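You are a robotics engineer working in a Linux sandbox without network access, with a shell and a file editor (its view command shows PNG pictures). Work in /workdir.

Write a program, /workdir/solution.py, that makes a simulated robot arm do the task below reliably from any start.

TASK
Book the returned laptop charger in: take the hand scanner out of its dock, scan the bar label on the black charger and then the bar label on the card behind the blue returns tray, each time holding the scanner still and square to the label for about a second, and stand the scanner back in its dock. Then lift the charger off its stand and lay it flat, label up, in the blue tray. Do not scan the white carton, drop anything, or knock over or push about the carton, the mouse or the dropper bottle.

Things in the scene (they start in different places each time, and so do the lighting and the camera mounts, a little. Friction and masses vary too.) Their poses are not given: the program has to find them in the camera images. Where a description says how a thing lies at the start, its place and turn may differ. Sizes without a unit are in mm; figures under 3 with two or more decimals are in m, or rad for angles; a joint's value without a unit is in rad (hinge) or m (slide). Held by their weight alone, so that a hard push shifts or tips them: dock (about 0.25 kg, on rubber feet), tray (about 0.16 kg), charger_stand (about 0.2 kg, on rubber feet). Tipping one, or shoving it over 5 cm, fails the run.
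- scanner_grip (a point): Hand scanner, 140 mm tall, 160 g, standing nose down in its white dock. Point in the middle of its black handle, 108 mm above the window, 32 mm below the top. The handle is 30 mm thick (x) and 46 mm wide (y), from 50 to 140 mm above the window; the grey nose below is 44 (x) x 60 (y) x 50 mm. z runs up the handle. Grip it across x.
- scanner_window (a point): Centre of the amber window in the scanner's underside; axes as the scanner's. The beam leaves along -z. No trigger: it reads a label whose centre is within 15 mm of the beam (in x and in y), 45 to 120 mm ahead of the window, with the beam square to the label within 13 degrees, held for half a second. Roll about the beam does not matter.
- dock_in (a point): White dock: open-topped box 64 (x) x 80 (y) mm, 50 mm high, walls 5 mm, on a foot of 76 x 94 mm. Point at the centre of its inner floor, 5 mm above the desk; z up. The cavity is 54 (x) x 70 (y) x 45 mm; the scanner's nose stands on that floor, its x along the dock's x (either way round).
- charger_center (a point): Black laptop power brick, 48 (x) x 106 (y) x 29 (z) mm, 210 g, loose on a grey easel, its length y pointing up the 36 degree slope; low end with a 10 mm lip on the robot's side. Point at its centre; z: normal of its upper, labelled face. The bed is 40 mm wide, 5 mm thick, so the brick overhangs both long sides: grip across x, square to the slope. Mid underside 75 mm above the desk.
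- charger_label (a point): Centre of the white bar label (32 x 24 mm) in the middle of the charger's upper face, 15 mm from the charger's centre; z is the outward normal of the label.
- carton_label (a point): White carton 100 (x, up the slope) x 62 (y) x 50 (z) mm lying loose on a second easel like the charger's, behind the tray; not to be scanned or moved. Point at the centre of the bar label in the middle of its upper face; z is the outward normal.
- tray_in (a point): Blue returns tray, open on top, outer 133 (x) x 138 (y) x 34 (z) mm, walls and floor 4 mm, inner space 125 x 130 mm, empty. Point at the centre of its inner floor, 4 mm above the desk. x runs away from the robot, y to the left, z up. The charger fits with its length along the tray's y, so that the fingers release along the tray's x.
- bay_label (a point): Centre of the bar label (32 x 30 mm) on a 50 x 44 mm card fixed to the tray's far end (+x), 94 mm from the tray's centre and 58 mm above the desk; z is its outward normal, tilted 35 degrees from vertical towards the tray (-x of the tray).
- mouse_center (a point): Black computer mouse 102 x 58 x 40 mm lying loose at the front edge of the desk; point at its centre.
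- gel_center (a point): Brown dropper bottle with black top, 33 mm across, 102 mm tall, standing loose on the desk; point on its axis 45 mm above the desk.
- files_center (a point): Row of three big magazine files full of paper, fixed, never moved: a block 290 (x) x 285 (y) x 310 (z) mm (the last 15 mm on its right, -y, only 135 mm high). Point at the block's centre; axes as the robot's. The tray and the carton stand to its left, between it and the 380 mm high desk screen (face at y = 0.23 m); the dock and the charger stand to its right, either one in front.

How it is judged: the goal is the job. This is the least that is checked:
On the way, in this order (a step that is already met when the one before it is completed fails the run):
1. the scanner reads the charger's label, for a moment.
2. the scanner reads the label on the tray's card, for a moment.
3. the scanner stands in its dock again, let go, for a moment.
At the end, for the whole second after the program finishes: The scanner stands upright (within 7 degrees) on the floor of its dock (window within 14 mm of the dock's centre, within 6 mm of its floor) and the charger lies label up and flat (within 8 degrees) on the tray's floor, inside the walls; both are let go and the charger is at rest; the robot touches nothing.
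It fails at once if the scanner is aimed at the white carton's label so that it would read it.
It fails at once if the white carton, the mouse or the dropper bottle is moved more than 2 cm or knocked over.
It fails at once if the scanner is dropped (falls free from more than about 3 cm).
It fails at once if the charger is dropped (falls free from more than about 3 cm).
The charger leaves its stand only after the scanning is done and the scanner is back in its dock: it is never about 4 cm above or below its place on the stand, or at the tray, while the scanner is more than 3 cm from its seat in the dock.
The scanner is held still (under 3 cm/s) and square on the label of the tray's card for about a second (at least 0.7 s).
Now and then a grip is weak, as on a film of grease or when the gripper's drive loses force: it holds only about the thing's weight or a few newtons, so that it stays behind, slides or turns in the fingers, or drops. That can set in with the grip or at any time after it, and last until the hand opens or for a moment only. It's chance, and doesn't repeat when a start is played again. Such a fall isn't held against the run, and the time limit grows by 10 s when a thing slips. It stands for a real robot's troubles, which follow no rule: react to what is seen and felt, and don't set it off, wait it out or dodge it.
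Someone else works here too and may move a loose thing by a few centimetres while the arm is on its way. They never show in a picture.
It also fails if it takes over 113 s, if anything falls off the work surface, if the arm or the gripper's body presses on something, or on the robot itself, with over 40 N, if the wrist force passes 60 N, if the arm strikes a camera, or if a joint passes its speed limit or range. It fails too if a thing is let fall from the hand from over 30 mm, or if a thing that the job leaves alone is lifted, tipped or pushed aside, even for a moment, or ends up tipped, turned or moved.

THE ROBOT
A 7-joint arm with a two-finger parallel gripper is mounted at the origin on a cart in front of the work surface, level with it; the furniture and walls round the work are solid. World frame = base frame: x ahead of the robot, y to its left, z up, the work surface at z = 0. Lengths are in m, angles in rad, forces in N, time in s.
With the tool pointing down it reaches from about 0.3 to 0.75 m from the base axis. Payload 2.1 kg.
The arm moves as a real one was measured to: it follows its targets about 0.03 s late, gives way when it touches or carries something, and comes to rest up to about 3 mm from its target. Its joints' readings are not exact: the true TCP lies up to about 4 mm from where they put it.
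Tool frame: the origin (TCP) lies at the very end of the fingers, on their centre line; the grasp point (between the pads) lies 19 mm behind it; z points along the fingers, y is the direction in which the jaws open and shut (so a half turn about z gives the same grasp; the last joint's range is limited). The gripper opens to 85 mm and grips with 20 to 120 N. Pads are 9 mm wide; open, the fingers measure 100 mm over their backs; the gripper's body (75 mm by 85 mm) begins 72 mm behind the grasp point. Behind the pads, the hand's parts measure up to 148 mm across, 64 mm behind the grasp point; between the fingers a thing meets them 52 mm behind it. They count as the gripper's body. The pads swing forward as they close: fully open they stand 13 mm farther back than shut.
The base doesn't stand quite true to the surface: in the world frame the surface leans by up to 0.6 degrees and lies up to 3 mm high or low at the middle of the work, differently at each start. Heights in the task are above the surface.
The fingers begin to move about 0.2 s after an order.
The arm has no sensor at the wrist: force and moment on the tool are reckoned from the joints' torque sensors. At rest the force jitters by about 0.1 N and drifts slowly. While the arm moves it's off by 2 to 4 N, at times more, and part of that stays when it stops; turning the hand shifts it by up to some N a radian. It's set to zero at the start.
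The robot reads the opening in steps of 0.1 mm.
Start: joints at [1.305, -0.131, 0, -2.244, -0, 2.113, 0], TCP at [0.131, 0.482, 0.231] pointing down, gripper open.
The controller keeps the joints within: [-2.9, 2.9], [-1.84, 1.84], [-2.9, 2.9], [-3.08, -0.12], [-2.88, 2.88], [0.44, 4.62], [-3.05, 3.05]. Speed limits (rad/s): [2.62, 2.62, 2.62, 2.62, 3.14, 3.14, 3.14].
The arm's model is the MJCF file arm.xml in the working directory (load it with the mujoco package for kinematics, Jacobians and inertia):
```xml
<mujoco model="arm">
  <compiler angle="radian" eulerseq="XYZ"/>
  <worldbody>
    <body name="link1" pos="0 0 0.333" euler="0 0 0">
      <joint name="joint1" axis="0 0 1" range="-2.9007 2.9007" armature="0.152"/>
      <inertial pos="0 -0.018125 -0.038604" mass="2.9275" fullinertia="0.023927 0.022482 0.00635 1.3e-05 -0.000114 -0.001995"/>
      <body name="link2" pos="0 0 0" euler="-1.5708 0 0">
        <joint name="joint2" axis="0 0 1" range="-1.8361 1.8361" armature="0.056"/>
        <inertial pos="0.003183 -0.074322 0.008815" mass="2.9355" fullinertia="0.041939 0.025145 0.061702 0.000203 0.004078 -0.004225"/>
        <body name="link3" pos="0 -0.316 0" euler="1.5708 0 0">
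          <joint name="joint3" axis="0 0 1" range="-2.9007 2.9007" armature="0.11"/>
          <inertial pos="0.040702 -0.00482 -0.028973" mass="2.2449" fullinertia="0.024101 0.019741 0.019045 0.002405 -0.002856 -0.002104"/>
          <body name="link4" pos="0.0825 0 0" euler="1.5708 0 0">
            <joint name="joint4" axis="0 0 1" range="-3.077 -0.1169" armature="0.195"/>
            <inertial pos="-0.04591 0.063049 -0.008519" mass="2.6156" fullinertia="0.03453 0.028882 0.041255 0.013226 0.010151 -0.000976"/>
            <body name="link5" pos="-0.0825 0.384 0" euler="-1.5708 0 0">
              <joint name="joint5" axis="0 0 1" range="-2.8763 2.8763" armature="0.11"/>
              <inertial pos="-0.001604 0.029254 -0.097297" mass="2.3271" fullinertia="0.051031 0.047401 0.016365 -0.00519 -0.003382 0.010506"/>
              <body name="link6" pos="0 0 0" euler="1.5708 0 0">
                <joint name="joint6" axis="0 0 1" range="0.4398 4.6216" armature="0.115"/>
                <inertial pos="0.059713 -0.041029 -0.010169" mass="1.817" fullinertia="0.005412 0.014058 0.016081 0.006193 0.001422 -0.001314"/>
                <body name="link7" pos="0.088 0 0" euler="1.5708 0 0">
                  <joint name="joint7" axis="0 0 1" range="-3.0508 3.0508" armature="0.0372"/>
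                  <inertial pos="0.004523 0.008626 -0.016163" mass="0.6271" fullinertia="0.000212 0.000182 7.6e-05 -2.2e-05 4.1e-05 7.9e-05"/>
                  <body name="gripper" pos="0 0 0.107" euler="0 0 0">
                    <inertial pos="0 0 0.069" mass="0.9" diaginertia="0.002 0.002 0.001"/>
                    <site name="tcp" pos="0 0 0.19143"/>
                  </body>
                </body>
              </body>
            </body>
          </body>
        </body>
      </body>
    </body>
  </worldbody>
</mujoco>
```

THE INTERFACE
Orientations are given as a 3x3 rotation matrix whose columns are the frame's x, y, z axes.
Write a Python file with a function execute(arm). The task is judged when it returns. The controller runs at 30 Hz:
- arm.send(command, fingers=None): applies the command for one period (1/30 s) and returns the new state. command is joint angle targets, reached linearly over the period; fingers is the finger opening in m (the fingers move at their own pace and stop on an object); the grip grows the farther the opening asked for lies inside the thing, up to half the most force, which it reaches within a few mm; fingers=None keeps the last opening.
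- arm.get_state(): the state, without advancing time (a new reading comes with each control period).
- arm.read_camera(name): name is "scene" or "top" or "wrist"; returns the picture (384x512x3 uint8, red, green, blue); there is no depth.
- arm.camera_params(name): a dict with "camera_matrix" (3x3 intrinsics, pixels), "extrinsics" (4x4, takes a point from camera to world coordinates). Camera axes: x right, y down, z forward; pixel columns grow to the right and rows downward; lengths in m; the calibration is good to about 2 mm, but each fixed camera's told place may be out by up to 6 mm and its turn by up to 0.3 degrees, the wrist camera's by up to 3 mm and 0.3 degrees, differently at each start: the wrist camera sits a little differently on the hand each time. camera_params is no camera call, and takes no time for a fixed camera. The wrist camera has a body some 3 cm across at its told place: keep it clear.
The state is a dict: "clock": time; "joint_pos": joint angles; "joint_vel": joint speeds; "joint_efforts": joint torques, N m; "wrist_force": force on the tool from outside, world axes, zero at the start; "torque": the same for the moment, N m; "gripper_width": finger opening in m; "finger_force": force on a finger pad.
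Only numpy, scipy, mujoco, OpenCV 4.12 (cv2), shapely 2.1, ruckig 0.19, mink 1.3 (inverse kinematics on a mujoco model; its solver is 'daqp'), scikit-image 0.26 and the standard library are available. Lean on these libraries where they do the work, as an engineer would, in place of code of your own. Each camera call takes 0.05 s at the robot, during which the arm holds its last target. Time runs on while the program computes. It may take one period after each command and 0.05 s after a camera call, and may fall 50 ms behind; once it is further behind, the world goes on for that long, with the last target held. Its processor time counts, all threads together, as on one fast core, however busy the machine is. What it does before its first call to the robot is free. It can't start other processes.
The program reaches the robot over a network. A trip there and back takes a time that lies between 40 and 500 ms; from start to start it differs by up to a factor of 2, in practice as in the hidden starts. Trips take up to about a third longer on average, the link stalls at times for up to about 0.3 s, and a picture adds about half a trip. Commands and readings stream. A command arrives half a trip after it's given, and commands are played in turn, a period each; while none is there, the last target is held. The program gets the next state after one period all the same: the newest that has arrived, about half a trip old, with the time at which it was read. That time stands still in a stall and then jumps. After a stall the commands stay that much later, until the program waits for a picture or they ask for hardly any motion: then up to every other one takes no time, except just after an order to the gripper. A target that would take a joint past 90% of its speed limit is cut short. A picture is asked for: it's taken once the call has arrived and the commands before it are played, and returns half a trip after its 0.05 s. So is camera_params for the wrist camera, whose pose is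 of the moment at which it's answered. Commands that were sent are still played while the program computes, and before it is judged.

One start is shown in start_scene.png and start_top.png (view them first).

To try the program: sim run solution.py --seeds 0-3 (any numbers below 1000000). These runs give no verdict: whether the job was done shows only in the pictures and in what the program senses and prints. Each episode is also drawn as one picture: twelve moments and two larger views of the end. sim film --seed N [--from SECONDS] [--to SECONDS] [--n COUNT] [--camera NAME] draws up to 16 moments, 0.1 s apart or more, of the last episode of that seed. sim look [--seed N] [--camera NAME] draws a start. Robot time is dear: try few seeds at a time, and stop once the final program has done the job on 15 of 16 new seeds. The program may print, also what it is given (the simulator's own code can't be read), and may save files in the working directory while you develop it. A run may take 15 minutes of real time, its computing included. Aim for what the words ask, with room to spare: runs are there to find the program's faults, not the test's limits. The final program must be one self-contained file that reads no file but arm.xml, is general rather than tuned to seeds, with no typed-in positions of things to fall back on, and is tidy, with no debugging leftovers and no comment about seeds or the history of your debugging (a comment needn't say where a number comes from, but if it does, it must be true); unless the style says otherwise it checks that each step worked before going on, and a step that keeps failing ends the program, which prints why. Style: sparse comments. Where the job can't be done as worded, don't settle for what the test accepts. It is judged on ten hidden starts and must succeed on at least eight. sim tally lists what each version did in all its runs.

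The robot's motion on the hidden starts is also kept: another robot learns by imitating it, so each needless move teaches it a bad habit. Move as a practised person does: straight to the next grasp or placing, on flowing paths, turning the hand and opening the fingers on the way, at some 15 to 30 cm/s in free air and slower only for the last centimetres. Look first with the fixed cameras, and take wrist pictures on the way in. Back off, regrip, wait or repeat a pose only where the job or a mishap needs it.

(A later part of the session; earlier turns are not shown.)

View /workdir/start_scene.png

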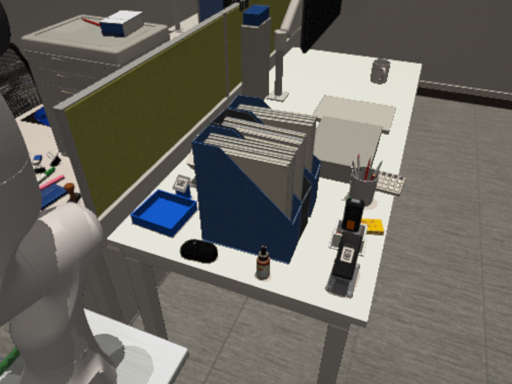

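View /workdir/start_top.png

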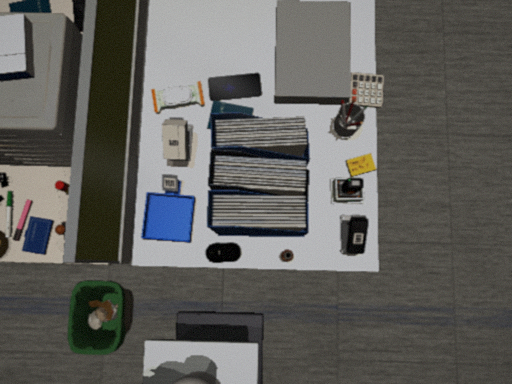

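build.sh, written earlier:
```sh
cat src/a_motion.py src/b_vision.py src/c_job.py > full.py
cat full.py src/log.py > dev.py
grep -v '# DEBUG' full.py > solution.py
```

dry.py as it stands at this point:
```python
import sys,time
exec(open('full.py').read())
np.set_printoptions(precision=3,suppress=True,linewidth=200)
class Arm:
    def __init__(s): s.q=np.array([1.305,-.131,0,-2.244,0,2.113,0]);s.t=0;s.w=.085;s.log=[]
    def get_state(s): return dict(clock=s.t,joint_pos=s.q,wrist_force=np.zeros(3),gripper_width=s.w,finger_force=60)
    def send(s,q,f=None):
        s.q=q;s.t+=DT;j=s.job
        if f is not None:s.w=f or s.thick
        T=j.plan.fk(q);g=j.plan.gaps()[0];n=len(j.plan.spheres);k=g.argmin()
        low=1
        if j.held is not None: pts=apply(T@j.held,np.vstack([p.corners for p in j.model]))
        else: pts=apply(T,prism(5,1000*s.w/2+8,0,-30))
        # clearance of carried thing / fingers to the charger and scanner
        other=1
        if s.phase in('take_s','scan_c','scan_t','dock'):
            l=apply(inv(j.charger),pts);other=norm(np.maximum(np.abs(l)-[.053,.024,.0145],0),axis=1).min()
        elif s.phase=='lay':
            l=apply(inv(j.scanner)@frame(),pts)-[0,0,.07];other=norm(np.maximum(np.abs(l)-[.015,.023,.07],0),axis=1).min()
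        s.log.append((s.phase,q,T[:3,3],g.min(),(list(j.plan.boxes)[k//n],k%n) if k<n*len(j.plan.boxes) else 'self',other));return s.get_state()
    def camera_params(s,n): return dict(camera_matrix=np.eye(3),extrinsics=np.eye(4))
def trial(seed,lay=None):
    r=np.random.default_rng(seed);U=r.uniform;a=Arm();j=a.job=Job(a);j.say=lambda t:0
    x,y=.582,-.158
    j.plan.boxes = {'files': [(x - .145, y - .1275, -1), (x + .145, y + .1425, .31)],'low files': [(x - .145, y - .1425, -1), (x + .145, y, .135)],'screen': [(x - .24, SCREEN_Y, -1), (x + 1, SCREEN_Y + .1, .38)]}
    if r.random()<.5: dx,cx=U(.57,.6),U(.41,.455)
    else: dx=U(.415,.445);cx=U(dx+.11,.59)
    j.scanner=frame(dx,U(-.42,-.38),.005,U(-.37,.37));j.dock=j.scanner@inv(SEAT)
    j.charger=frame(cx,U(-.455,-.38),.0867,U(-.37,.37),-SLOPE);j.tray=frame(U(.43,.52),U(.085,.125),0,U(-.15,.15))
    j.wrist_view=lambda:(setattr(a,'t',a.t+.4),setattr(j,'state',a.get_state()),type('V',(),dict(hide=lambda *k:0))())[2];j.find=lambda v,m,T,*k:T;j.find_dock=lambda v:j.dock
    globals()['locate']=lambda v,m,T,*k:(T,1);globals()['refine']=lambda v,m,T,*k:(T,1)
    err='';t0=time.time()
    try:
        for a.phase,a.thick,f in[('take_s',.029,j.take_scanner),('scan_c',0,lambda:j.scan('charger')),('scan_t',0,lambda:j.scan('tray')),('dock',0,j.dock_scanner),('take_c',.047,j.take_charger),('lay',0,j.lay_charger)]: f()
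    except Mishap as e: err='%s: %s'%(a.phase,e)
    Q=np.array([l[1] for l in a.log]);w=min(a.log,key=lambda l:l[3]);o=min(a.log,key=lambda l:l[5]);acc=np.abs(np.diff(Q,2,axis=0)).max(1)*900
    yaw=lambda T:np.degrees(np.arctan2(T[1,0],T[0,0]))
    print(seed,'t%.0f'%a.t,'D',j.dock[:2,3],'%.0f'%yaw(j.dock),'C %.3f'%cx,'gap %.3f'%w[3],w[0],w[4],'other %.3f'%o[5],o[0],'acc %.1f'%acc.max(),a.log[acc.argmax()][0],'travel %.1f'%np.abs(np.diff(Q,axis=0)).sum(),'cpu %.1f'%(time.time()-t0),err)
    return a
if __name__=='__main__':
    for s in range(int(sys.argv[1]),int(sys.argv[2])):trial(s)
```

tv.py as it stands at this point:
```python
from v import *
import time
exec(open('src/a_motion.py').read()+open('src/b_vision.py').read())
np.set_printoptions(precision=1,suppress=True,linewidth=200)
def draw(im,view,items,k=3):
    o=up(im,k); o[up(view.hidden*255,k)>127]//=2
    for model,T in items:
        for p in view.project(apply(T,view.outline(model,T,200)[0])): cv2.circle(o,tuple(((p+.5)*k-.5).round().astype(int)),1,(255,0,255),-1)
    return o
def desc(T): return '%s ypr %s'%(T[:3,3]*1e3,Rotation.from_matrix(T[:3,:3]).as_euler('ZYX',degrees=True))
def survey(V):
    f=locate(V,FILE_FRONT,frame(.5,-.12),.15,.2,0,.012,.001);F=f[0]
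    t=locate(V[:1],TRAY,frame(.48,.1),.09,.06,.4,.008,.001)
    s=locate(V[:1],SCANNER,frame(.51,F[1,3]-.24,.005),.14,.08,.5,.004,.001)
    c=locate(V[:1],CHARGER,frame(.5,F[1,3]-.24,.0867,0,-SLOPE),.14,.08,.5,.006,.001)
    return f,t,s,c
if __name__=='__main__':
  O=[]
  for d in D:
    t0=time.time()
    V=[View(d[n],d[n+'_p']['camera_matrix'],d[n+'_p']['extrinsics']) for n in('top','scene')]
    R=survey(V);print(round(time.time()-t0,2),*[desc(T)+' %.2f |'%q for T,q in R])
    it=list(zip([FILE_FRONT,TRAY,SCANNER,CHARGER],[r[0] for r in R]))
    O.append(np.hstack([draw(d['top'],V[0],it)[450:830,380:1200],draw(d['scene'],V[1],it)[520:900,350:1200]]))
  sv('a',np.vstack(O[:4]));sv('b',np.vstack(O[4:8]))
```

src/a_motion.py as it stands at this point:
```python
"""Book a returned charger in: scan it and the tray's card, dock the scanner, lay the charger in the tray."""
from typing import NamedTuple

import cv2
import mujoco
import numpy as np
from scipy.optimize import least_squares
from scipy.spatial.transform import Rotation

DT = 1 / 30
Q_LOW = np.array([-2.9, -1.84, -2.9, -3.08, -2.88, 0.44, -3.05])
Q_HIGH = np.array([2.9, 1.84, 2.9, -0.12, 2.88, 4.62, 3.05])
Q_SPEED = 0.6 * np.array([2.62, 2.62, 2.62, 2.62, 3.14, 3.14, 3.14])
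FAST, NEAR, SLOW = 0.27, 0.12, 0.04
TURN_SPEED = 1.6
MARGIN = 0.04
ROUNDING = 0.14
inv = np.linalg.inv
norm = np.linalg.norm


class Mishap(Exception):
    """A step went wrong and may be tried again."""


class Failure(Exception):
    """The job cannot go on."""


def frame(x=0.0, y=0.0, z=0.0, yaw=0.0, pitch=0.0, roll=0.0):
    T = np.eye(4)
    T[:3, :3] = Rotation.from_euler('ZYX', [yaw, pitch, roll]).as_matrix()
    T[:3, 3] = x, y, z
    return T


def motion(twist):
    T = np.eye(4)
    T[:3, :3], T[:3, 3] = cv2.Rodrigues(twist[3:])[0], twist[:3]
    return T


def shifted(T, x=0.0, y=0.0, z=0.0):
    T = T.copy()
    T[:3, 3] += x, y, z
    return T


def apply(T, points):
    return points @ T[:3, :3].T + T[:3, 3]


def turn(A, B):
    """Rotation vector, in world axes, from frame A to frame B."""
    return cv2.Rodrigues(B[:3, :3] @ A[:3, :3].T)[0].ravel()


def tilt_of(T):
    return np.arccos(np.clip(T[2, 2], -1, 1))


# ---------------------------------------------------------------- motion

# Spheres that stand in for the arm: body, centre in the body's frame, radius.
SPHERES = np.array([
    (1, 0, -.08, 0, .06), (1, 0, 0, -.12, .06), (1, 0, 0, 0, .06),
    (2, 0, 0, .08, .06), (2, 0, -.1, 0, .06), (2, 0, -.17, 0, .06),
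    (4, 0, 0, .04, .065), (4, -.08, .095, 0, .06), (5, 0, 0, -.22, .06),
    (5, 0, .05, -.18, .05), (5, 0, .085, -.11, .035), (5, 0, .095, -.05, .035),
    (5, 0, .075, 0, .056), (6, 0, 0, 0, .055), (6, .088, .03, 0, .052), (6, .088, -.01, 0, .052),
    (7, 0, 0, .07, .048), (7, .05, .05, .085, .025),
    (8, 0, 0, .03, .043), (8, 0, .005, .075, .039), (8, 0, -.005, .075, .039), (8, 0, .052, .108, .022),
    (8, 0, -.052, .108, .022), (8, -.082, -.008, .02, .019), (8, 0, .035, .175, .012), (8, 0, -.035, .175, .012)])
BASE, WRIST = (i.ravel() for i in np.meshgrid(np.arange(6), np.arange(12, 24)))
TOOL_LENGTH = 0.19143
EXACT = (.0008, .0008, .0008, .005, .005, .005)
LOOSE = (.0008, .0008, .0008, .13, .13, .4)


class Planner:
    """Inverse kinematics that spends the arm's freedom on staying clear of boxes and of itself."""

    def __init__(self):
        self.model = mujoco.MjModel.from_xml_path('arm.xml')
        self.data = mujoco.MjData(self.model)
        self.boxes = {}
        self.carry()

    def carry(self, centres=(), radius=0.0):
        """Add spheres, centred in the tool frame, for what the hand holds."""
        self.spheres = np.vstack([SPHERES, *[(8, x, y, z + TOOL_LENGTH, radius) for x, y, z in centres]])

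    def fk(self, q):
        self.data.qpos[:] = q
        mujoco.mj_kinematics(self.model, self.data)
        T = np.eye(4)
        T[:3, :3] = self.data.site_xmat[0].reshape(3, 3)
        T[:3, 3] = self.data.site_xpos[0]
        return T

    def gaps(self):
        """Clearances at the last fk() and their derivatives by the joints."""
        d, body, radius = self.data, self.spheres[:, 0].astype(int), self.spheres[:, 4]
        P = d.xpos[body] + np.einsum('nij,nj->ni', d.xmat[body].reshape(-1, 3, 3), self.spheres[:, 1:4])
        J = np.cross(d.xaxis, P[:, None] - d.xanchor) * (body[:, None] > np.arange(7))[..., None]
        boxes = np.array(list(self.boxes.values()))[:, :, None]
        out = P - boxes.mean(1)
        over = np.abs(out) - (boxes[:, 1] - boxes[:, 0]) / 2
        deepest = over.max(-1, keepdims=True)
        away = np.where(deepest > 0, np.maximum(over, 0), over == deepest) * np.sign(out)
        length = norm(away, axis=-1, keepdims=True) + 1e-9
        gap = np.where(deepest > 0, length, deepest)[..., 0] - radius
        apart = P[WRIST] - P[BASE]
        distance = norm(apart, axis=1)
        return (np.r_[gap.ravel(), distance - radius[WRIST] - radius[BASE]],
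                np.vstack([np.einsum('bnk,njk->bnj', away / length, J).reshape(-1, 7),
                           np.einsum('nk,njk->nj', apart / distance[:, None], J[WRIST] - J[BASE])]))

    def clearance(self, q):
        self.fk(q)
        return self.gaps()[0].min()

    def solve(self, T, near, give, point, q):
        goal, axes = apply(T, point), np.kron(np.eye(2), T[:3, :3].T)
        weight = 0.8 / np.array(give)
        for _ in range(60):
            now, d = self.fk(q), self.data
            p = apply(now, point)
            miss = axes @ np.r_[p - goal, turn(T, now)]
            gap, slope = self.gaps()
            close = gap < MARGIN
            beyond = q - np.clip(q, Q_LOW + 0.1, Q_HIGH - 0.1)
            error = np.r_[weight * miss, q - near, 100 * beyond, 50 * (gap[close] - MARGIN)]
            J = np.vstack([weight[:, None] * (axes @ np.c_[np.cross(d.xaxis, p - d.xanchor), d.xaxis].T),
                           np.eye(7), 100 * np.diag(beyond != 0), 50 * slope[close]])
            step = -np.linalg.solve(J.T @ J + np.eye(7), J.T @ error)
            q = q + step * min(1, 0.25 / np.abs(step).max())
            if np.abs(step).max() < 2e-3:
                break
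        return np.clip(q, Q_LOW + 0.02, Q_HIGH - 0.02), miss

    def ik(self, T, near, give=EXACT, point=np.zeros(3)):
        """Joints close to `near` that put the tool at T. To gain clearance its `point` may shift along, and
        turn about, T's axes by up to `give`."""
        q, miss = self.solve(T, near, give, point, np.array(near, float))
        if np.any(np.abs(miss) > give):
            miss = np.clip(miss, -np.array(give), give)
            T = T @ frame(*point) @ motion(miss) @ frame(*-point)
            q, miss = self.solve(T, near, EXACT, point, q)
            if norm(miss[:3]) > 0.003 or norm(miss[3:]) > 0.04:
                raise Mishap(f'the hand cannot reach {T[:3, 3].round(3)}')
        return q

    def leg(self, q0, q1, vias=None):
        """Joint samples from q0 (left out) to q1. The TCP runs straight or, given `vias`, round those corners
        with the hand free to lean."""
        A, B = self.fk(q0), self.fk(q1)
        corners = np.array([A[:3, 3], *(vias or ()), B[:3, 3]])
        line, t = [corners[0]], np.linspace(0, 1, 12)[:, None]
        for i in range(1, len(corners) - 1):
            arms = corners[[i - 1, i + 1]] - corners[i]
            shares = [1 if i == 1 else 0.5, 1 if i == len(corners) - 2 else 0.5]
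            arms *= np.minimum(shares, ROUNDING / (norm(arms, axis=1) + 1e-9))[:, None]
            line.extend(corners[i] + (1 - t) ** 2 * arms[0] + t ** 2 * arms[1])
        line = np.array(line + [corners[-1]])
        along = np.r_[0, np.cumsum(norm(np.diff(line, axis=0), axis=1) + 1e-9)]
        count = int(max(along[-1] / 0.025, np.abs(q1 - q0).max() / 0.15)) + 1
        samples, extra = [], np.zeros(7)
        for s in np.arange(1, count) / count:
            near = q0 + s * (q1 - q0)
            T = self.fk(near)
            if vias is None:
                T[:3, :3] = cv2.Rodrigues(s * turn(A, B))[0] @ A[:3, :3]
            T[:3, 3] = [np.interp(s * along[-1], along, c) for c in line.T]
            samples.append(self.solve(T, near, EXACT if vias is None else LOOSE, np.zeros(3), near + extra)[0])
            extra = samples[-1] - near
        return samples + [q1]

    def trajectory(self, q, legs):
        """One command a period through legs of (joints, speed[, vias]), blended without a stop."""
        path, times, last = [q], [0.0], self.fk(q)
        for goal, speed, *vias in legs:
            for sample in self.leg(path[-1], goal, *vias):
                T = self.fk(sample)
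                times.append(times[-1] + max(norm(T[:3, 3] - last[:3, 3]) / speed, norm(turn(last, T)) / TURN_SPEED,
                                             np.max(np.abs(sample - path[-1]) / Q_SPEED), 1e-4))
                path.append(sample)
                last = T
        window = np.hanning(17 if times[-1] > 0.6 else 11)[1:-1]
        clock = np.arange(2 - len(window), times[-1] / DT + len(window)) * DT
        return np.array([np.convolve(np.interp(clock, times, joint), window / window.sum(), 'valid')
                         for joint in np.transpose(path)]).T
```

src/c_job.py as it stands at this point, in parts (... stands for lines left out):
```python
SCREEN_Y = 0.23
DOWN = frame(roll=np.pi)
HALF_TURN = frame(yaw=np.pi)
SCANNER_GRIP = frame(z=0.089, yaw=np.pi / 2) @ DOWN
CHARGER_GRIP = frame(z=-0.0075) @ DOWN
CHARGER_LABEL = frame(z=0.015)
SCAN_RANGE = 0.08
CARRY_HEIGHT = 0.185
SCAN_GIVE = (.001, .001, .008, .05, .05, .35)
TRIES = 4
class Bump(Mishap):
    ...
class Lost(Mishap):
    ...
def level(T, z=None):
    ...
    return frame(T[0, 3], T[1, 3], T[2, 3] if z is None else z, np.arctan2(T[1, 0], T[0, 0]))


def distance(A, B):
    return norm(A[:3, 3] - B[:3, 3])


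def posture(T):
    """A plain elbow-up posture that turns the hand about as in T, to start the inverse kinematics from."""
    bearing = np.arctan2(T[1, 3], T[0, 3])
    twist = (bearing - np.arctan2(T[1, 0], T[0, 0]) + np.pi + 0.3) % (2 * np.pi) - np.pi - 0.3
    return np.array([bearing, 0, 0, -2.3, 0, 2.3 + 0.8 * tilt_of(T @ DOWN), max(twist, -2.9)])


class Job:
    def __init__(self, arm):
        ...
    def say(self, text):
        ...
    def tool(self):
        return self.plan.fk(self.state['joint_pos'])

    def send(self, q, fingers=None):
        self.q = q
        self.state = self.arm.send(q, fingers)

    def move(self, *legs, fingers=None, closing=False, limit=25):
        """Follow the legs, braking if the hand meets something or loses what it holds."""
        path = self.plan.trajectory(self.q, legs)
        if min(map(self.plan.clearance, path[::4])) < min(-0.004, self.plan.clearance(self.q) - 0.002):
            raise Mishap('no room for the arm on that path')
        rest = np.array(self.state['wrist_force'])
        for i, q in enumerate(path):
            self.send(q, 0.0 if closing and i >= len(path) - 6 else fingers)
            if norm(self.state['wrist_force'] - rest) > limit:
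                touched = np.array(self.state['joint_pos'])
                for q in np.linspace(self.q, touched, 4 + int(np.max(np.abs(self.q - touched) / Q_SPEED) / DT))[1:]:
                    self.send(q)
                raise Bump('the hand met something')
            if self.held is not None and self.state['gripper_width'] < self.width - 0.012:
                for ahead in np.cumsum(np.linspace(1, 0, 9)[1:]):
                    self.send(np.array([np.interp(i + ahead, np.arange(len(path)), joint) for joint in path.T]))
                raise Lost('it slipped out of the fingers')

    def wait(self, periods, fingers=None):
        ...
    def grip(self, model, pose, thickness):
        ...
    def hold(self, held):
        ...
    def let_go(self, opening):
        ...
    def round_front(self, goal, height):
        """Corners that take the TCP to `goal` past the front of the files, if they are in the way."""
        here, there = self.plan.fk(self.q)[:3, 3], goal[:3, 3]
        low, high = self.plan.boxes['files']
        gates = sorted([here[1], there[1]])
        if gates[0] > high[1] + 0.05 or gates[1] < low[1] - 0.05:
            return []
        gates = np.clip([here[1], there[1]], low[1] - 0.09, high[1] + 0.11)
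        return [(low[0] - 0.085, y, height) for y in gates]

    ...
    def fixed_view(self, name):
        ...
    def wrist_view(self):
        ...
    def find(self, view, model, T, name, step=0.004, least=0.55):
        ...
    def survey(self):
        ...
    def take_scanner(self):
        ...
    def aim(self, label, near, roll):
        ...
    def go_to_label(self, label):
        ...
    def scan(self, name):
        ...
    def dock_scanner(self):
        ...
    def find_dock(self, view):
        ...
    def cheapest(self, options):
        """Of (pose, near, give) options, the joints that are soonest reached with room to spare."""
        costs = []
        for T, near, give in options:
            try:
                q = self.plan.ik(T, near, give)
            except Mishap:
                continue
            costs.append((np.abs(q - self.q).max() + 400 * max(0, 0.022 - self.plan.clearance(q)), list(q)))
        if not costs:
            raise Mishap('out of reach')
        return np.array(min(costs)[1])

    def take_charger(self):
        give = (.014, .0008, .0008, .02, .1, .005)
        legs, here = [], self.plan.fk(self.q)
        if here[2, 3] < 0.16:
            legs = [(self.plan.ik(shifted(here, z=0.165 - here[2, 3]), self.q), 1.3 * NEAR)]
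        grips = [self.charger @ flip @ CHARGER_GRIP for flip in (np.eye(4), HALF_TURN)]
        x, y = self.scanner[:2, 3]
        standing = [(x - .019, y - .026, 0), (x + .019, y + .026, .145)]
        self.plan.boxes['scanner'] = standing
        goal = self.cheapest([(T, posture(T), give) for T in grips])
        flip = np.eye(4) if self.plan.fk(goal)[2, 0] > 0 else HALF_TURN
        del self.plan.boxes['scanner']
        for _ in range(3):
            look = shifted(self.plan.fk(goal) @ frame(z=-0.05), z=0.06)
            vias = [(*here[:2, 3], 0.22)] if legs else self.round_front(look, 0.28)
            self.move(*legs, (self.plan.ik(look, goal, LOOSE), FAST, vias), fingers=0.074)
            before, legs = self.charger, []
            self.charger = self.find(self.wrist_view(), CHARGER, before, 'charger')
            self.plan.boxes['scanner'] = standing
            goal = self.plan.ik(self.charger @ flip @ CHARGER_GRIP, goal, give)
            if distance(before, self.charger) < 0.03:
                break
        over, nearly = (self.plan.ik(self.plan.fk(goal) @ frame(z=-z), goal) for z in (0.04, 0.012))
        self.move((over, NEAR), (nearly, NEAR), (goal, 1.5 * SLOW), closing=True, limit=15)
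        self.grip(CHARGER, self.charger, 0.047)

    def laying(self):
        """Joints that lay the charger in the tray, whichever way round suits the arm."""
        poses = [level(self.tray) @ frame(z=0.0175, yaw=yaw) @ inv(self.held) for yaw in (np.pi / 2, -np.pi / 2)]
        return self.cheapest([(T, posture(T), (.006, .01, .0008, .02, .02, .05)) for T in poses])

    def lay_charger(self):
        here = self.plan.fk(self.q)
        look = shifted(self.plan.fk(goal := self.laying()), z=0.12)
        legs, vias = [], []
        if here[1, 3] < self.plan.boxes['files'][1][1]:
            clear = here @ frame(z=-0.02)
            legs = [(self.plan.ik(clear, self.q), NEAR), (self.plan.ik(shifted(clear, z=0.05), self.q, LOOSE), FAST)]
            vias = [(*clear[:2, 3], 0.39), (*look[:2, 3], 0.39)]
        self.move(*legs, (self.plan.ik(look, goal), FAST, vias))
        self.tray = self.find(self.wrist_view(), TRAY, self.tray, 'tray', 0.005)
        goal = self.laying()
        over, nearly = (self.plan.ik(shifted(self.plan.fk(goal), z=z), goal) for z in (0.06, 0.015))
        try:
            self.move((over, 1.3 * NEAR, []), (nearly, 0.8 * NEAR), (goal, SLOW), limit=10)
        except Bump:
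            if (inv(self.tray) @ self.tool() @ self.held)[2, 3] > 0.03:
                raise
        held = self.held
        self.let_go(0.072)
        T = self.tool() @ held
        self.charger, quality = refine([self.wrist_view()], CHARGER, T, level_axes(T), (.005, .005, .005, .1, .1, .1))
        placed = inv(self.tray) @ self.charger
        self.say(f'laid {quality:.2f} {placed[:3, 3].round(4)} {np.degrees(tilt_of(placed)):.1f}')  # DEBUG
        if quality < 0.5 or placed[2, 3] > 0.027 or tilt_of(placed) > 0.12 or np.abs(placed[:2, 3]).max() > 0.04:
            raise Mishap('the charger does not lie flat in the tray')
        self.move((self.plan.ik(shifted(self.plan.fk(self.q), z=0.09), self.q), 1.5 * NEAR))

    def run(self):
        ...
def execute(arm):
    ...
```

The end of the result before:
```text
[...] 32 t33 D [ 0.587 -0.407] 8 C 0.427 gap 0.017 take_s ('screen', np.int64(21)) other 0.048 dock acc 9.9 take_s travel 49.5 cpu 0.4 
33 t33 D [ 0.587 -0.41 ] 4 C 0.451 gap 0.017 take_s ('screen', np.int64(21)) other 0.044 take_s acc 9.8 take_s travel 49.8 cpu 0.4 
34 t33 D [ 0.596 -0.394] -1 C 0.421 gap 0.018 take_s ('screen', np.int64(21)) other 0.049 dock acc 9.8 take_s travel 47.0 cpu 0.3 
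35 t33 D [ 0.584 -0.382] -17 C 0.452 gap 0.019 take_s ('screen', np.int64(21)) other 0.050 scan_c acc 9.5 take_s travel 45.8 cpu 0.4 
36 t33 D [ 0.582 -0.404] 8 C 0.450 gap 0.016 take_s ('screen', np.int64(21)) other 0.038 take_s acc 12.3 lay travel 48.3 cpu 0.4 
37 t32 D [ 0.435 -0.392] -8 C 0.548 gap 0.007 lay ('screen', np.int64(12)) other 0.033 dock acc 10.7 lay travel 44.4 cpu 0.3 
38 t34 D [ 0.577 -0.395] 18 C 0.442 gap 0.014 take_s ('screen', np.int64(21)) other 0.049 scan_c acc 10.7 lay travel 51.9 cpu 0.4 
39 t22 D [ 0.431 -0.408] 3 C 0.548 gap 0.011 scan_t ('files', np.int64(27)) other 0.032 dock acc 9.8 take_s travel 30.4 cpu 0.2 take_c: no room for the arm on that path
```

```bash
cd /workdir; cat > d2.py <<'E'
import sys
src=open('dry.py').read().replace("exec(open('full.py').read())","exec(open('full.py').read().replace('min(-0.004,','min(-0.1,'))").split("if __name__")[0]
exec(src)
for arg in sys.argv[1:]:
    s,ph=arg.split(':');a=trial(int(s))
    for l in [l for l in a.log if l[0]==ph][::6]: print(l[1].round(2),l[2],'%.3f'%l[3],l[4][0],l[4][1])
E
python d2.py 7:take_c 21:take_c 11:lay 27:lay
```

```text
7 t31 D [ 0.442 -0.411] -8 C 0.581 gap -0.017 take_c ('files', np.int64(17)) other 0.052 dock acc 10.8 lay travel 50.4 cpu 0.4 
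[-0.88  0.35  0.14 -2.   -0.05  2.34 -2.14] [ 0.442 -0.411  0.093] 0.029 files 12
[-0.88  0.34  0.14 -2.   -0.05  2.33 -2.14] [ 0.442 -0.411  0.099] 0.035 files 12
[-0.88  0.3   0.14 -1.98 -0.04  2.27 -2.15] [ 0.442 -0.411  0.124] 0.059 files 12
[-0.9   0.26  0.16 -1.95 -0.05  2.2  -2.16] [ 0.443 -0.411  0.156] 0.077 files 17
[-1.06  0.25  0.36 -1.91 -0.12  2.15 -2.27] [ 0.456 -0.408  0.183] 0.081 files 19
[-1.31  0.3   0.67 -1.88 -0.23  2.17 -2.43] [ 0.485 -0.403  0.195] 0.072 files 19
[-1.57  0.41  0.98 -1.92 -0.38  2.29 -2.57] [ 0.518 -0.397  0.191] 0.057 files 21
[-1.78  0.57  1.21 -2.   -0.61  2.48 -2.66] [ 0.552 -0.394  0.189] 0.042 files 21
[-1.85  0.65  1.27 -2.05 -0.76  2.6  -2.69] [ 0.571 -0.388  0.192] 0.030 files 21
[-1.85  0.66  1.27 -2.06 -0.78  2.62 -2.7 ] [ 0.572 -0.387  0.192] 0.029 files 21
[-1.85  0.68  1.27 -2.06 -0.82  2.62 -2.69] [ 0.572 -0.387  0.187] 0.029 files 21
[-1.84  0.75  1.26 -2.06 -0.99  2.63 -2.65] [ 0.573 -0.388  0.168] 0.006 files 17
[-1.84  0.85  1.25 -2.06 -1.2   2.61 -2.61] [ 0.575 -0.389  0.144] -0.016 files 17
[-1.82  0.95  1.24 -2.04 -1.37  2.59 -2.59] [ 0.579 -0.39   0.121] -0.016 files 17
[-1.78  1.    1.2  -2.   -1.44  2.59 -2.57] [ 0.589 -0.393  0.101] -0.014 files 17
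[-1.71  0.95  1.12 -1.98 -1.4   2.66 -2.57] [ 0.595 -0.394  0.09 ] -0.013 files 17
[-1.69  0.93  1.1  -1.98 -1.38  2.68 -2.57] [ 0.596 -0.396  0.089] -0.012 files 17
[-1.69  0.93  1.1  -1.98 -1.38  2.68 -2.57] [ 0.596 -0.396  0.089] -0.012 files 17
21 t31 D [ 0.433 -0.416] 6 C 0.576 gap -0.017 take_c ('files', np.int64(13)) other 0.056 dock acc 13.8 lay travel 48.7 cpu 0.4 
[-0.93  0.35  0.17 -2.01 -0.07  2.34 -2.39] [ 0.433 -0.416  0.093] 0.031 files 12
[-0.93  0.34  0.17 -2.   -0.07  2.33 -2.39] [ 0.433 -0.416  0.099] 0.037 files 12
[-0.94  0.3   0.18 -1.99 -0.06  2.27 -2.39] [ 0.433 -0.417  0.124] 0.058 files 17
[-0.93  0.25  0.17 -1.96 -0.04  2.21 -2.39] [ 0.434 -0.416  0.155] 0.075 files 17
[-0.85  0.22  0.06 -1.94  0.08  2.17 -2.28] [ 0.441 -0.414  0.181] 0.095 files 20
[-0.7   0.21 -0.1  -1.93  0.25  2.18 -2.09] [ 0.463 -0.408  0.196] 0.092 files 20
[-0.54  0.22 -0.25 -1.94  0.41  2.22 -1.88] [ 0.492 -0.401  0.2  ] 0.068 files 22
[-0.38  0.24 -0.4  -1.96  0.59  2.29 -1.68] [ 0.52  -0.393  0.199] 0.051 files 22
[-0.22  0.27 -0.54 -1.99  0.78  2.36 -1.49] [ 0.548 -0.386  0.195] 0.036 files 22
[-0.11  0.29 -0.62 -2.01  0.92  2.43 -1.37] [ 0.565 -0.382  0.193] 0.029 files 22
[-0.1   0.29 -0.63 -2.02  0.94  2.44 -1.35] [ 0.567 -0.382  0.192] 0.028 files 22
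[-0.08  0.3  -0.65 -2.02  0.95  2.44 -1.36] [ 0.567 -0.382  0.189] 0.027 files 22
[ 0.04  0.36 -0.77 -2.02  1.05  2.44 -1.41] [ 0.568 -0.381  0.17 ] 0.026 files 22
[ 0.19  0.49 -0.93 -2.02  1.22  2.4  -1.48] [ 0.569 -0.381  0.145] 0.023 files 22
[ 0.3   0.63 -1.06 -2.01  1.39  2.34 -1.54] [ 0.573 -0.382  0.123] 0.018 files 13
[ 0.32  0.74 -1.08 -1.98  1.49  2.3  -1.56] [ 0.583 -0.383  0.105] -0.001 files 13
[ 0.25  0.72 -0.99 -1.96  1.47  2.35 -1.56] [ 0.589 -0.383  0.09 ] -0.015 files 13
[ 0.19  0.67 -0.91 -1.95  1.42  2.41 -1.56] [ 0.592 -0.383  0.089] -0.017 files 13
[ 0.19  0.67 -0.91 -1.95  1.42  2.41 -1.56] [ 0.592 -0.383  0.089] -0.017 files 13
11 t35 D [ 0.585 -0.419] -15 C 0.437 gap -0.029 lay ('screen', np.int64(28)) other 0.048 dock acc 13.7 take_c travel 66.5 cpu 0.4 
[-1.66  0.42  0.63 -2.55 -0.77  3.48 -0.01] [ 0.433 -0.384  0.074] 0.020 low files 22
[-1.7   0.41  0.66 -2.56 -0.79  3.47  0.  ] [ 0.43  -0.383  0.078] 0.023 low files 22
[-1.8   0.35  0.74 -2.58 -0.91  3.47  0.09] [ 0.423 -0.382  0.105] 0.035 low files 25
[-1.85  0.18  0.76 -2.59 -1.11  3.53  0.24] [ 0.421 -0.382  0.154] 0.038 files 22
[-1.79  0.01  0.69 -2.55 -1.35  3.58  0.43] [ 0.422 -0.382  0.207] 0.041 files 22
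[-1.77 -0.11  0.65 -2.44 -1.66  3.66  0.64] [ 0.425 -0.379  0.264] 0.046 files 22
[-1.93 -0.22  0.79 -2.28 -1.94  3.81  0.86] [ 0.424 -0.369  0.32 ] 0.044 files 25
[-2.13 -0.4   0.96 -2.14 -2.06  4.02  0.97] [ 0.424 -0.34   0.361] 0.047 files 25
[-2.14 -0.55  0.97 -2.08 -2.1   4.19  0.99] [ 0.425 -0.294  0.381] 0.054 files 26
[-2.07 -0.66  0.93 -2.07 -2.14  4.29  0.98] [ 0.428 -0.241  0.389] 0.060 files 26
[-1.99 -0.74  0.91 -2.07 -2.16  4.37  0.97] [ 0.43  -0.187  0.39 ] 0.061 files 26
[-1.91 -0.81  0.91 -2.06 -2.18  4.44  0.95] [ 0.433 -0.133  0.39 ] 0.061 files 27
[-1.83 -0.86  0.92 -2.03 -2.2   4.5   0.95] [ 0.435 -0.079  0.39 ] 0.061 files 28
[-1.73 -0.87  0.94 -2.   -2.23  4.52  0.97] [ 0.437 -0.025  0.389] 0.059 files 27
[-1.64 -0.85  0.99 -1.97 -2.25  4.52  0.98] [0.44  0.028 0.381] 0.057 files 26
[-1.59 -0.87  1.06 -1.98 -2.22  4.52  0.94] [0.441 0.074 0.355] 0.062 files 26
[-1.61 -0.92  1.15 -2.03 -2.14  4.52  0.83] [0.443 0.103 0.312] 0.060 screen 28
[-1.64 -0.95  1.25 -2.11 -2.06  4.48  0.69] [0.443 0.112 0.259] 0.051 screen 28
[-1.66 -0.94  1.35 -2.19 -1.99  4.39  0.54] [0.444 0.114 0.206] 0.050 screen 28
[-1.58 -0.91  1.37 -2.28 -1.84  4.2   0.41] [0.478 0.136 0.189] 0.029 screen 28
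[-1.33 -0.78  1.21 -2.34 -1.51  3.89  0.12] [0.573 0.19  0.301] -0.023 screen 28
[-1.04 -0.63  1.   -2.38 -1.14  3.54 -0.24] [0.629 0.175 0.429] 0.020 screen 28
[-0.76 -0.47  0.8  -2.42 -0.76  3.2  -0.61] [0.643 0.104 0.441] 0.076 screen 28
[-0.47 -0.32  0.6  -2.46 -0.38  2.86 -0.98] [0.608 0.06  0.325] 0.037 files 26
[-0.21 -0.18  0.41 -2.49 -0.03  2.54 -1.32] [0.507 0.086 0.18 ] 0.028 files 23
[-0.1  -0.12  0.33 -2.51  0.12  2.41 -1.46] [0.445 0.113 0.132] 0.020 files 23
[-0.09 -0.11  0.32 -2.51  0.12  2.4  -1.46] [0.443 0.114 0.13 ] 0.020 files 23
[-0.09 -0.11  0.31 -2.53  0.15  2.44 -1.36] [0.443 0.114 0.123] 0.020 files 23
[-0.14 -0.07  0.36 -2.56  0.2   2.52 -1.22] [0.443 0.113 0.103] 0.023 screen 12
[-0.32 -0.01  0.55 -2.56  0.14  2.57 -1.29] [0.442 0.112 0.08 ] 0.019 screen 12
[-0.55  0.07  0.77 -2.55 -0.02  2.59 -1.35] [0.441 0.11  0.06 ] 0.019 files 23
[-0.7   0.16  0.9  -2.55 -0.16  2.64 -1.27] [0.442 0.113 0.044] 0.020 files 23
[-0.58  0.2   0.77 -2.55 -0.21  2.68 -1.24] [0.443 0.114 0.028] 0.021 files 23
[-0.46  0.22  0.66 -2.55 -0.21  2.71 -1.24] [0.442 0.114 0.017] 0.021 files 23
[-0.32  0.22  0.52 -2.55 -0.15  2.73 -1.28] [0.442 0.114 0.011] 0.021 files 23
[-0.28  0.21  0.48 -2.55 -0.14  2.74 -1.29] [0.443 0.114 0.01 ] 0.020 files 23
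[-0.28  0.21  0.48 -2.55 -0.14  2.74 -1.29] [0.443 0.114 0.01 ] 0.020 files 23
[-0.29  0.21  0.49 -2.55 -0.14  2.74 -1.29] [0.443 0.114 0.01 ] 0.020 files 23
[-0.4   0.19  0.6  -2.55 -0.15  2.71 -1.28] [0.443 0.115 0.021] 0.021 files 23
[-0.54  0.12  0.75 -2.55 -0.09  2.64 -1.32] [0.443 0.113 0.046] 0.020 files 23
[-0.36  0.04  0.58 -2.54  0.02  2.58 -1.4 ] [0.442 0.111 0.065] 0.019 screen 12
[-0.14 -0.02  0.37 -2.54  0.08  2.52 -1.44] [0.443 0.113 0.089] 0.015 screen 12
[-0.09 -0.05  0.32 -2.53  0.1   2.49 -1.45] [0.443 0.114 0.1  ] 0.017 screen 12
27 t33 D [ 0.424 -0.407] 18 C 0.541 gap 0.004 lay ('screen', np.int64(12)) other 0.032 dock acc 11.5 lay travel 56.0 cpu 0.4 
[-1.52  0.6   0.79 -2.13 -0.91  2.98  0.3 ] [ 0.556 -0.402  0.089] 0.024 files 15
[-1.54  0.59  0.81 -2.14 -0.9   2.98  0.29] [ 0.554 -0.401  0.093] 0.025 files 15
[-1.65  0.56  0.93 -2.17 -0.82  2.93  0.26] [ 0.548 -0.4    0.12 ] 0.030 files 16
[-1.81  0.53  1.14 -2.15 -0.66  2.78  0.17] [ 0.547 -0.402  0.169] 0.036 files 22
[-1.9   0.48  1.29 -2.07 -0.49  2.58 -0.01] [ 0.546 -0.401  0.223] 0.036 files 22
[-1.91  0.39  1.34 -1.96 -0.36  2.39 -0.22] [ 0.545 -0.398  0.273] 0.045 files 22
[-1.76  0.23  1.18 -1.88 -0.16  2.25 -0.41] [ 0.542 -0.388  0.305] 0.054 files 25
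[-1.5   0.06  0.91 -1.83  0.01  2.14 -0.57] [ 0.539 -0.364  0.346] 0.052 files 25
[-1.27 -0.05  0.71 -1.84  0.07  2.05 -0.68] [ 0.531 -0.32   0.377] 0.046 files 26
[-1.09 -0.15  0.57 -1.9   0.08  1.99 -0.76] [ 0.521 -0.269  0.388] 0.048 files 26
[-0.92 -0.23  0.49 -1.96  0.07  1.95 -0.82] [ 0.511 -0.216  0.39 ] 0.052 files 26
[-0.77 -0.29  0.44 -2.02  0.05  1.92 -0.86] [ 0.5   -0.163  0.39 ] 0.055 files 26
[-0.64 -0.34  0.4  -2.05  0.03  1.88 -0.9 ] [ 0.489 -0.11   0.39 ] 0.057 files 26
[-0.51 -0.37  0.39 -2.08  0.02  1.84 -0.93] [ 0.479 -0.057  0.39 ] 0.058 files 26
[-0.39 -0.39  0.38 -2.1   0.01  1.81 -0.96] [ 0.468 -0.005  0.387] 0.056 files 26
[-0.27 -0.39  0.38 -2.13  0.    1.82 -0.98] [0.458 0.045 0.371] 0.046 files 26
[-0.17 -0.37  0.38 -2.19 -0.01  1.87 -1.02] [0.451 0.082 0.337] 0.041 files 26
[-0.08 -0.33  0.35 -2.28 -0.03  1.98 -1.08] [0.447 0.102 0.288] 0.049 files 26
[-0.01 -0.27  0.3  -2.37 -0.05  2.11 -1.15] [0.446 0.107 0.235] 0.053 files 26
[ 0.06 -0.19  0.21 -2.44 -0.05  2.25 -1.22] [0.446 0.107 0.181] 0.034 screen 17
[ 0.12 -0.11  0.15 -2.48 -0.09  2.35 -1.31] [0.445 0.107 0.14 ] 0.022 screen 12
[ 0.12 -0.09  0.16 -2.48 -0.11  2.37 -1.34] [0.445 0.107 0.13 ] 0.015 screen 12
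[ 0.13 -0.09  0.15 -2.49 -0.11  2.38 -1.33] [0.445 0.107 0.13 ] 0.015 screen 12
[ 0.16 -0.12  0.12 -2.57 -0.14  2.5  -1.22] [0.445 0.106 0.123] 0.020 screen 12
[-0.02 -0.12  0.3  -2.63 -0.16  2.62 -1.12] [0.445 0.107 0.108] 0.027 screen 12
[-0.33 -0.09  0.62 -2.64 -0.17  2.67 -1.08] [0.445 0.106 0.091] 0.027 screen 12
[-0.64 -0.02  0.92 -2.62 -0.22  2.66 -1.06] [0.44  0.106 0.071] 0.026 screen 12
[-0.94  0.13  1.2  -2.54 -0.4   2.54 -1.05] [0.436 0.109 0.06 ] 0.022 screen 17
[-1.    0.24  1.24 -2.5  -0.54  2.49 -1.02] [0.444 0.108 0.059] 0.022 screen 17
[-0.81  0.25  1.04 -2.5  -0.55  2.53 -1.01] [0.444 0.108 0.04 ] 0.022 screen 17
[-0.6   0.24  0.82 -2.5  -0.52  2.59 -1.03] [0.444 0.107 0.026] 0.022 screen 17
[-0.48  0.25  0.7  -2.5  -0.51  2.61 -1.03] [0.444 0.107 0.017] 0.022 screen 17
[-0.29  0.23  0.52 -2.5  -0.45  2.65 -1.08] [0.444 0.107 0.011] 0.022 screen 17
[-0.22  0.23  0.45 -2.51 -0.42  2.66 -1.1 ] [0.445 0.107 0.01 ] 0.022 screen 17
[-0.22  0.23  0.45 -2.51 -0.42  2.66 -1.1 ] [0.445 0.107 0.01 ] 0.022 screen 17
[-0.22  0.23  0.45 -2.51 -0.42  2.66 -1.1 ] [0.445 0.107 0.01 ] 0.022 screen 17
[-0.31  0.22  0.54 -2.51 -0.43  2.64 -1.09] [0.444 0.108 0.015] 0.022 screen 17
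[-0.57  0.2   0.81 -2.51 -0.44  2.58 -1.09] [0.445 0.108 0.035] 0.022 screen 17
[-0.65  0.14  0.9  -2.51 -0.37  2.53 -1.14] [0.442 0.104 0.053] 0.023 screen 12
[-0.39  0.06  0.65 -2.51 -0.24  2.51 -1.24] [0.442 0.103 0.067] 0.012 screen 12
[-0.11 -0.01  0.38 -2.51 -0.15  2.47 -1.3 ] [0.445 0.106 0.091] 0.004 screen 12
[-0.02 -0.03  0.29 -2.5  -0.13  2.45 -1.32] [0.445 0.107 0.1  ] 0.004 screen 12
```

```bash
cd /workdir; python - <<'E'
s=open('src/a_motion.py').read()
s=s[:s.index('    def solve(')]+'''    def terms(self, q, T, give, point=ORIGIN):
        """How far the tool misses T, and the Gauss-Newton terms of that miss, the joint limits and the clearances."""
        now, d = self.fk(q), self.data
        p, axes, weight = apply(now, point), T[:3, :3].T, 0.8 / np.array(give)
        miss = np.concatenate([axes @ (p - apply(T, point)), axes @ turn(T, now)])
        gap, slope = self.gaps()
        push = 50 * np.minimum(gap - MARGIN, 0) + 150 * np.minimum(gap - MARGIN / 2, 0)
        slope = slope * (50 * (gap < MARGIN) + 150 * (gap < MARGIN / 2))[:, None]
        beyond = 100 * (q - np.clip(q, Q_LOW + 0.1, Q_HIGH - 0.1))
        J = weight[:, None] * np.vstack([axes @ np.cross(d.xaxis, p - d.xanchor).T, axes @ d.xaxis.T])
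        return (miss, J.T @ J + slope.T @ slope + np.diag(1e4 * (beyond != 0)),
                J.T @ (weight * miss) + slope.T @ push + 100 * beyond)

    def solve(self, T, near, give, point, q):
        for i in range(50):
            miss, H, g = self.terms(q, T, give, point)
            step = -np.linalg.solve(H + (2 + i / 4) * np.eye(7), g + q - near)
            q = q + step * min(1, 0.25 / np.abs(step).max())
            if np.abs(step).max() < 2e-3:
                break
        return q, self.terms(q, T, give, point)[0]

    def ik(self, T, near, give=EXACT, point=ORIGIN):
        """Joints close to `near` that put the tool at T. To gain clearance its `point` may shift along, and
        turn about, T's axes by up to `give`."""
        q, miss = self.solve(T, near, give, point, np.array(near, float))
        if np.any(np.abs(miss) > give):
            miss = np.clip(miss, -np.array(give), give)
            T = T @ frame(*point) @ motion(miss) @ frame(*-point)
            q, miss = self.solve(T, q, EXACT, point, q)
            if norm(miss[:3]) > 0.003 or norm(miss[3:]) > 0.04:
                raise Mishap(f'the hand cannot reach {T[:3, 3].round(3)}')
        return np.clip(q, Q_LOW + 0.02, Q_HIGH - 0.02)

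    def leg(self, q0, q1, vias=None):
        """Samples (joints, pose, give) from q0 (left out) to q1. The TCP runs straight or, given `vias`,
        freely round those corners."""
        A, B = self.fk(q0), self.fk(q1)
        corners = np.array([A[:3, 3], *(vias or ()), B[:3, 3]])
        line, t = [corners[0]], np.linspace(0, 1, 12)[:, None]
        for i in range(1, len(corners) - 1):
            arms = corners[[i - 1, i + 1]] - corners[i]
            shares = [1 if i == 1 else 0.5, 1 if i == len(corners) - 2 else 0.5]
            arms *= np.minimum(shares, ROUNDING / (norm(arms, axis=1) + 1e-9))[:, None]
            line.extend(corners[i] + (1 - t) ** 2 * arms[0] + t ** 2 * arms[1])
        line = np.array(line + [corners[-1]])
        along = np.r_[0, np.cumsum(norm(np.diff(line, axis=0), axis=1) + 1e-9)]
        count = int(max(along[-1] / 0.03, np.abs(q1 - q0).max() / 0.2)) + 1
        samples = []
        for s in np.arange(1, count) / count:
            q = q0 + s * (q1 - q0)
            T = self.fk(q)
            if vias is None:
                T[:3, :3] = cv2.Rodrigues(s * turn(A, B))[0] @ A[:3, :3]
            T[:3, 3] = [np.interp(s * along[-1], along, c) for c in line.T]
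            samples.append((q, T, EXACT if vias is None else FREE))
        return samples + [(q1, B, EXACT)]

    def smooth(self, q, samples):
        """The smoothest joint path from q through the samples to the last one's joints."""
        path = np.array([q] + [sample[0] for sample in samples])
        first, second = (np.diff(np.eye(len(path)), n, axis=0) for n in (1, 2))
        rough = 8 * first.T @ first + 60 * second.T @ second
        for i in range(14 if len(samples) > 1 else 0):
            _, H, g = zip(*(self.terms(q, T, give) for q, (_, T, give) in zip(path[1:-1], samples)))
            H = block_diag(*H) + np.kron(rough[1:-1, 1:-1] + (0.5 + i / 4) * np.eye(len(H)), np.eye(7))
            step = -np.linalg.solve(H, np.ravel(g + (rough @ path)[1:-1])).reshape(-1, 7)
            path[1:-1] += step * min(1, 0.3 / np.abs(step).max())
            if np.abs(step).max() < 0.01:
                break
        return np.clip(path, Q_LOW + 0.01, Q_HIGH - 0.01)

    def trajectory(self, q, legs, then=()):
        """One command a period through legs of (joints, speed[, vias]), blended without a stop. It ends in a
        posture that suits the joints `then` to come."""
        samples, speeds = [], []
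        for goal, speed, *vias in legs:
            samples += self.leg(samples[-1][0] if samples else q, goal, *vias)
            speeds += [speed] * (len(samples) - len(speeds))
        for goal in then:
            samples += self.leg(samples[-1][0], goal)
        path = self.smooth(q, samples)[:len(speeds) + 1]
        poses = [self.fk(q) for q in path]
        times = np.cumsum([0] + [max(norm(B[:3, 3] - A[:3, 3]) / speed, norm(turn(A, B)) / TURN_SPEED,
                                     np.max(np.abs(step) / Q_SPEED), 1e-4)
                                 for A, B, step, speed in zip(poses, poses[1:], np.diff(path, axis=0), speeds)])
        window = np.hanning(19 if times[-1] > 0.6 else 11)[1:-1]
        clock = np.arange(2 - len(window), times[-1] / DT + len(window)) * DT
        return np.array([np.convolve(np.interp(clock, times, joint), window / window.sum(), 'valid')
                         for joint in path.T]).T
'''
s=s.replace("LOOSE = (.0008, .0008, .0008, .13, .13, .4)\n","LOOSE = (.0008, .0008, .0008, .13, .13, .4)\nFREE = (.008, .008, .008, .3, .3, .6)\nORIGIN = np.zeros(3)\n").replace("from scipy.opt","from scipy.linalg import block_diag\nfrom scipy.opt")
open('src/a_motion.py','w').write(s)
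s=open('src/c_job.py').read()
a=s.index('def posture');b=s.index('class Job')
s=s[:a]+'''def posture(T, elbow=0.0, wrist=0.0):
    """A posture that turns the hand about as in T, to start the inverse kinematics from."""
    bearing = np.arctan2(T[1, 3], T[0, 3])
    twist = (bearing - np.arctan2(T[1, 0], T[0, 0]) - wrist + np.pi + 0.3) % (2 * np.pi) - np.pi - 0.3
    return np.array([bearing - elbow, 0.2, elbow, -2.3, wrist, 2.5 + 0.5 * tilt_of(T @ DOWN), max(twist, -2.9)])


'''+s[b:]
s=s.replace("def move(self, *legs, fingers","def move(self, *legs, then=(), fingers").replace("trajectory(self.q, legs)","trajectory(self.q, legs, then)")
s=s.replace("high[1] + 0.11)\n        return [(low[0] - 0.085,","high[1] + 0.11 if here[0] > low[0] - 0.15 else high[1])\n        return [(low[0] - 0.09,")
s=s.replace("[(T, posture(T), give) for T in grips]","[(T, posture(T, *p), give) for T in grips for p in ((0, 1), (-.6, 1.2), (.6, -.8))]")
s=s.replace("[(T, posture(T), (.006, .01, .0008, .02, .02, .05)) for T in poses]","[(T, posture(T, 0.7), (.006, .01, .0008, .02, .02, .05)) for T in poses]")
s=s.replace("(np.abs(q - self.q).max() + 400","(0.5 * norm(q - self.q) + 400")
s=s.replace("FAST, vias), fingers=0.074)","FAST, vias), then=[goal], fingers=0.074)").replace("(self.plan.ik(look, goal), FAST, vias))","(self.plan.ik(look, goal), FAST, vias), then=[goal])")
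open('src/c_job.py','w').write(s)
E
sh build.sh; export OMP_NUM_THREADS=1; python dry.py 0 60 | sed 's/np.int64//'
```

```text
0 t32 D [ 0.423 -0.419] 13 C 0.535 gap 0.016 lay ('screen', (17)) other 0.033 dock acc 8.3 lay travel 47.7 cpu 0.8 
1 t33 D [ 0.444 -0.382] -8 C 0.559 gap 0.023 lay ('files', (26)) other 0.037 dock acc 9.1 lay travel 55.6 cpu 0.7 
2 t33 D [ 0.579 -0.416] 4 C 0.447 gap 0.017 dock ('files', (26)) other 0.040 take_s acc 7.7 dock travel 57.2 cpu 0.7 
3 t33 D [ 0.577 -0.397] -17 C 0.446 gap 0.018 take_s ('screen', (17)) other 0.039 take_s acc 5.9 dock travel 57.7 cpu 0.7 
4 t24 D [ 0.43  -0.417] 5 C 0.589 gap 0.025 take_c ('scanner', (23)) other 0.066 dock acc 6.1 scan_c travel 30.9 cpu 0.6 lay: no room for the arm on that path
5 t24 D [ 0.439 -0.409] -19 C 0.570 gap 0.026 take_c ('scanner', (23)) other 0.046 dock acc 6.2 scan_c travel 34.4 cpu 0.7 lay: no room for the arm on that path
6 t32 D [ 0.425 -0.405] 21 C 0.555 gap 0.022 take_c ('files', (13)) other 0.044 dock acc 9.1 lay travel 46.2 cpu 0.7 
7 t33 D [ 0.442 -0.411] -8 C 0.581 gap 0.003 lay ('files', (26)) other 0.052 dock acc 6.1 take_c travel 57.8 cpu 0.8 
Traceback (most recent call last):
  File "/workdir/dry.py", line 41, in <module>
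    for s in range(int(sys.argv[1]),int(sys.argv[2])):trial(s)
                                                      ~~~~~^^^
  File "/workdir/dry.py", line 36, in trial
    Q=np.array([l[1] for l in a.log]);w=min(a.log,key=lambda l:l[3]);o=min(a.log,key=lambda l:l[5]);acc=np.abs(np.diff(Q,2,axis=0)).max(1)*900
                                        ~~~^^^^^^^^^^^^^^^^^^^^^^^^^
ValueError: min() iterable argument is empty
```

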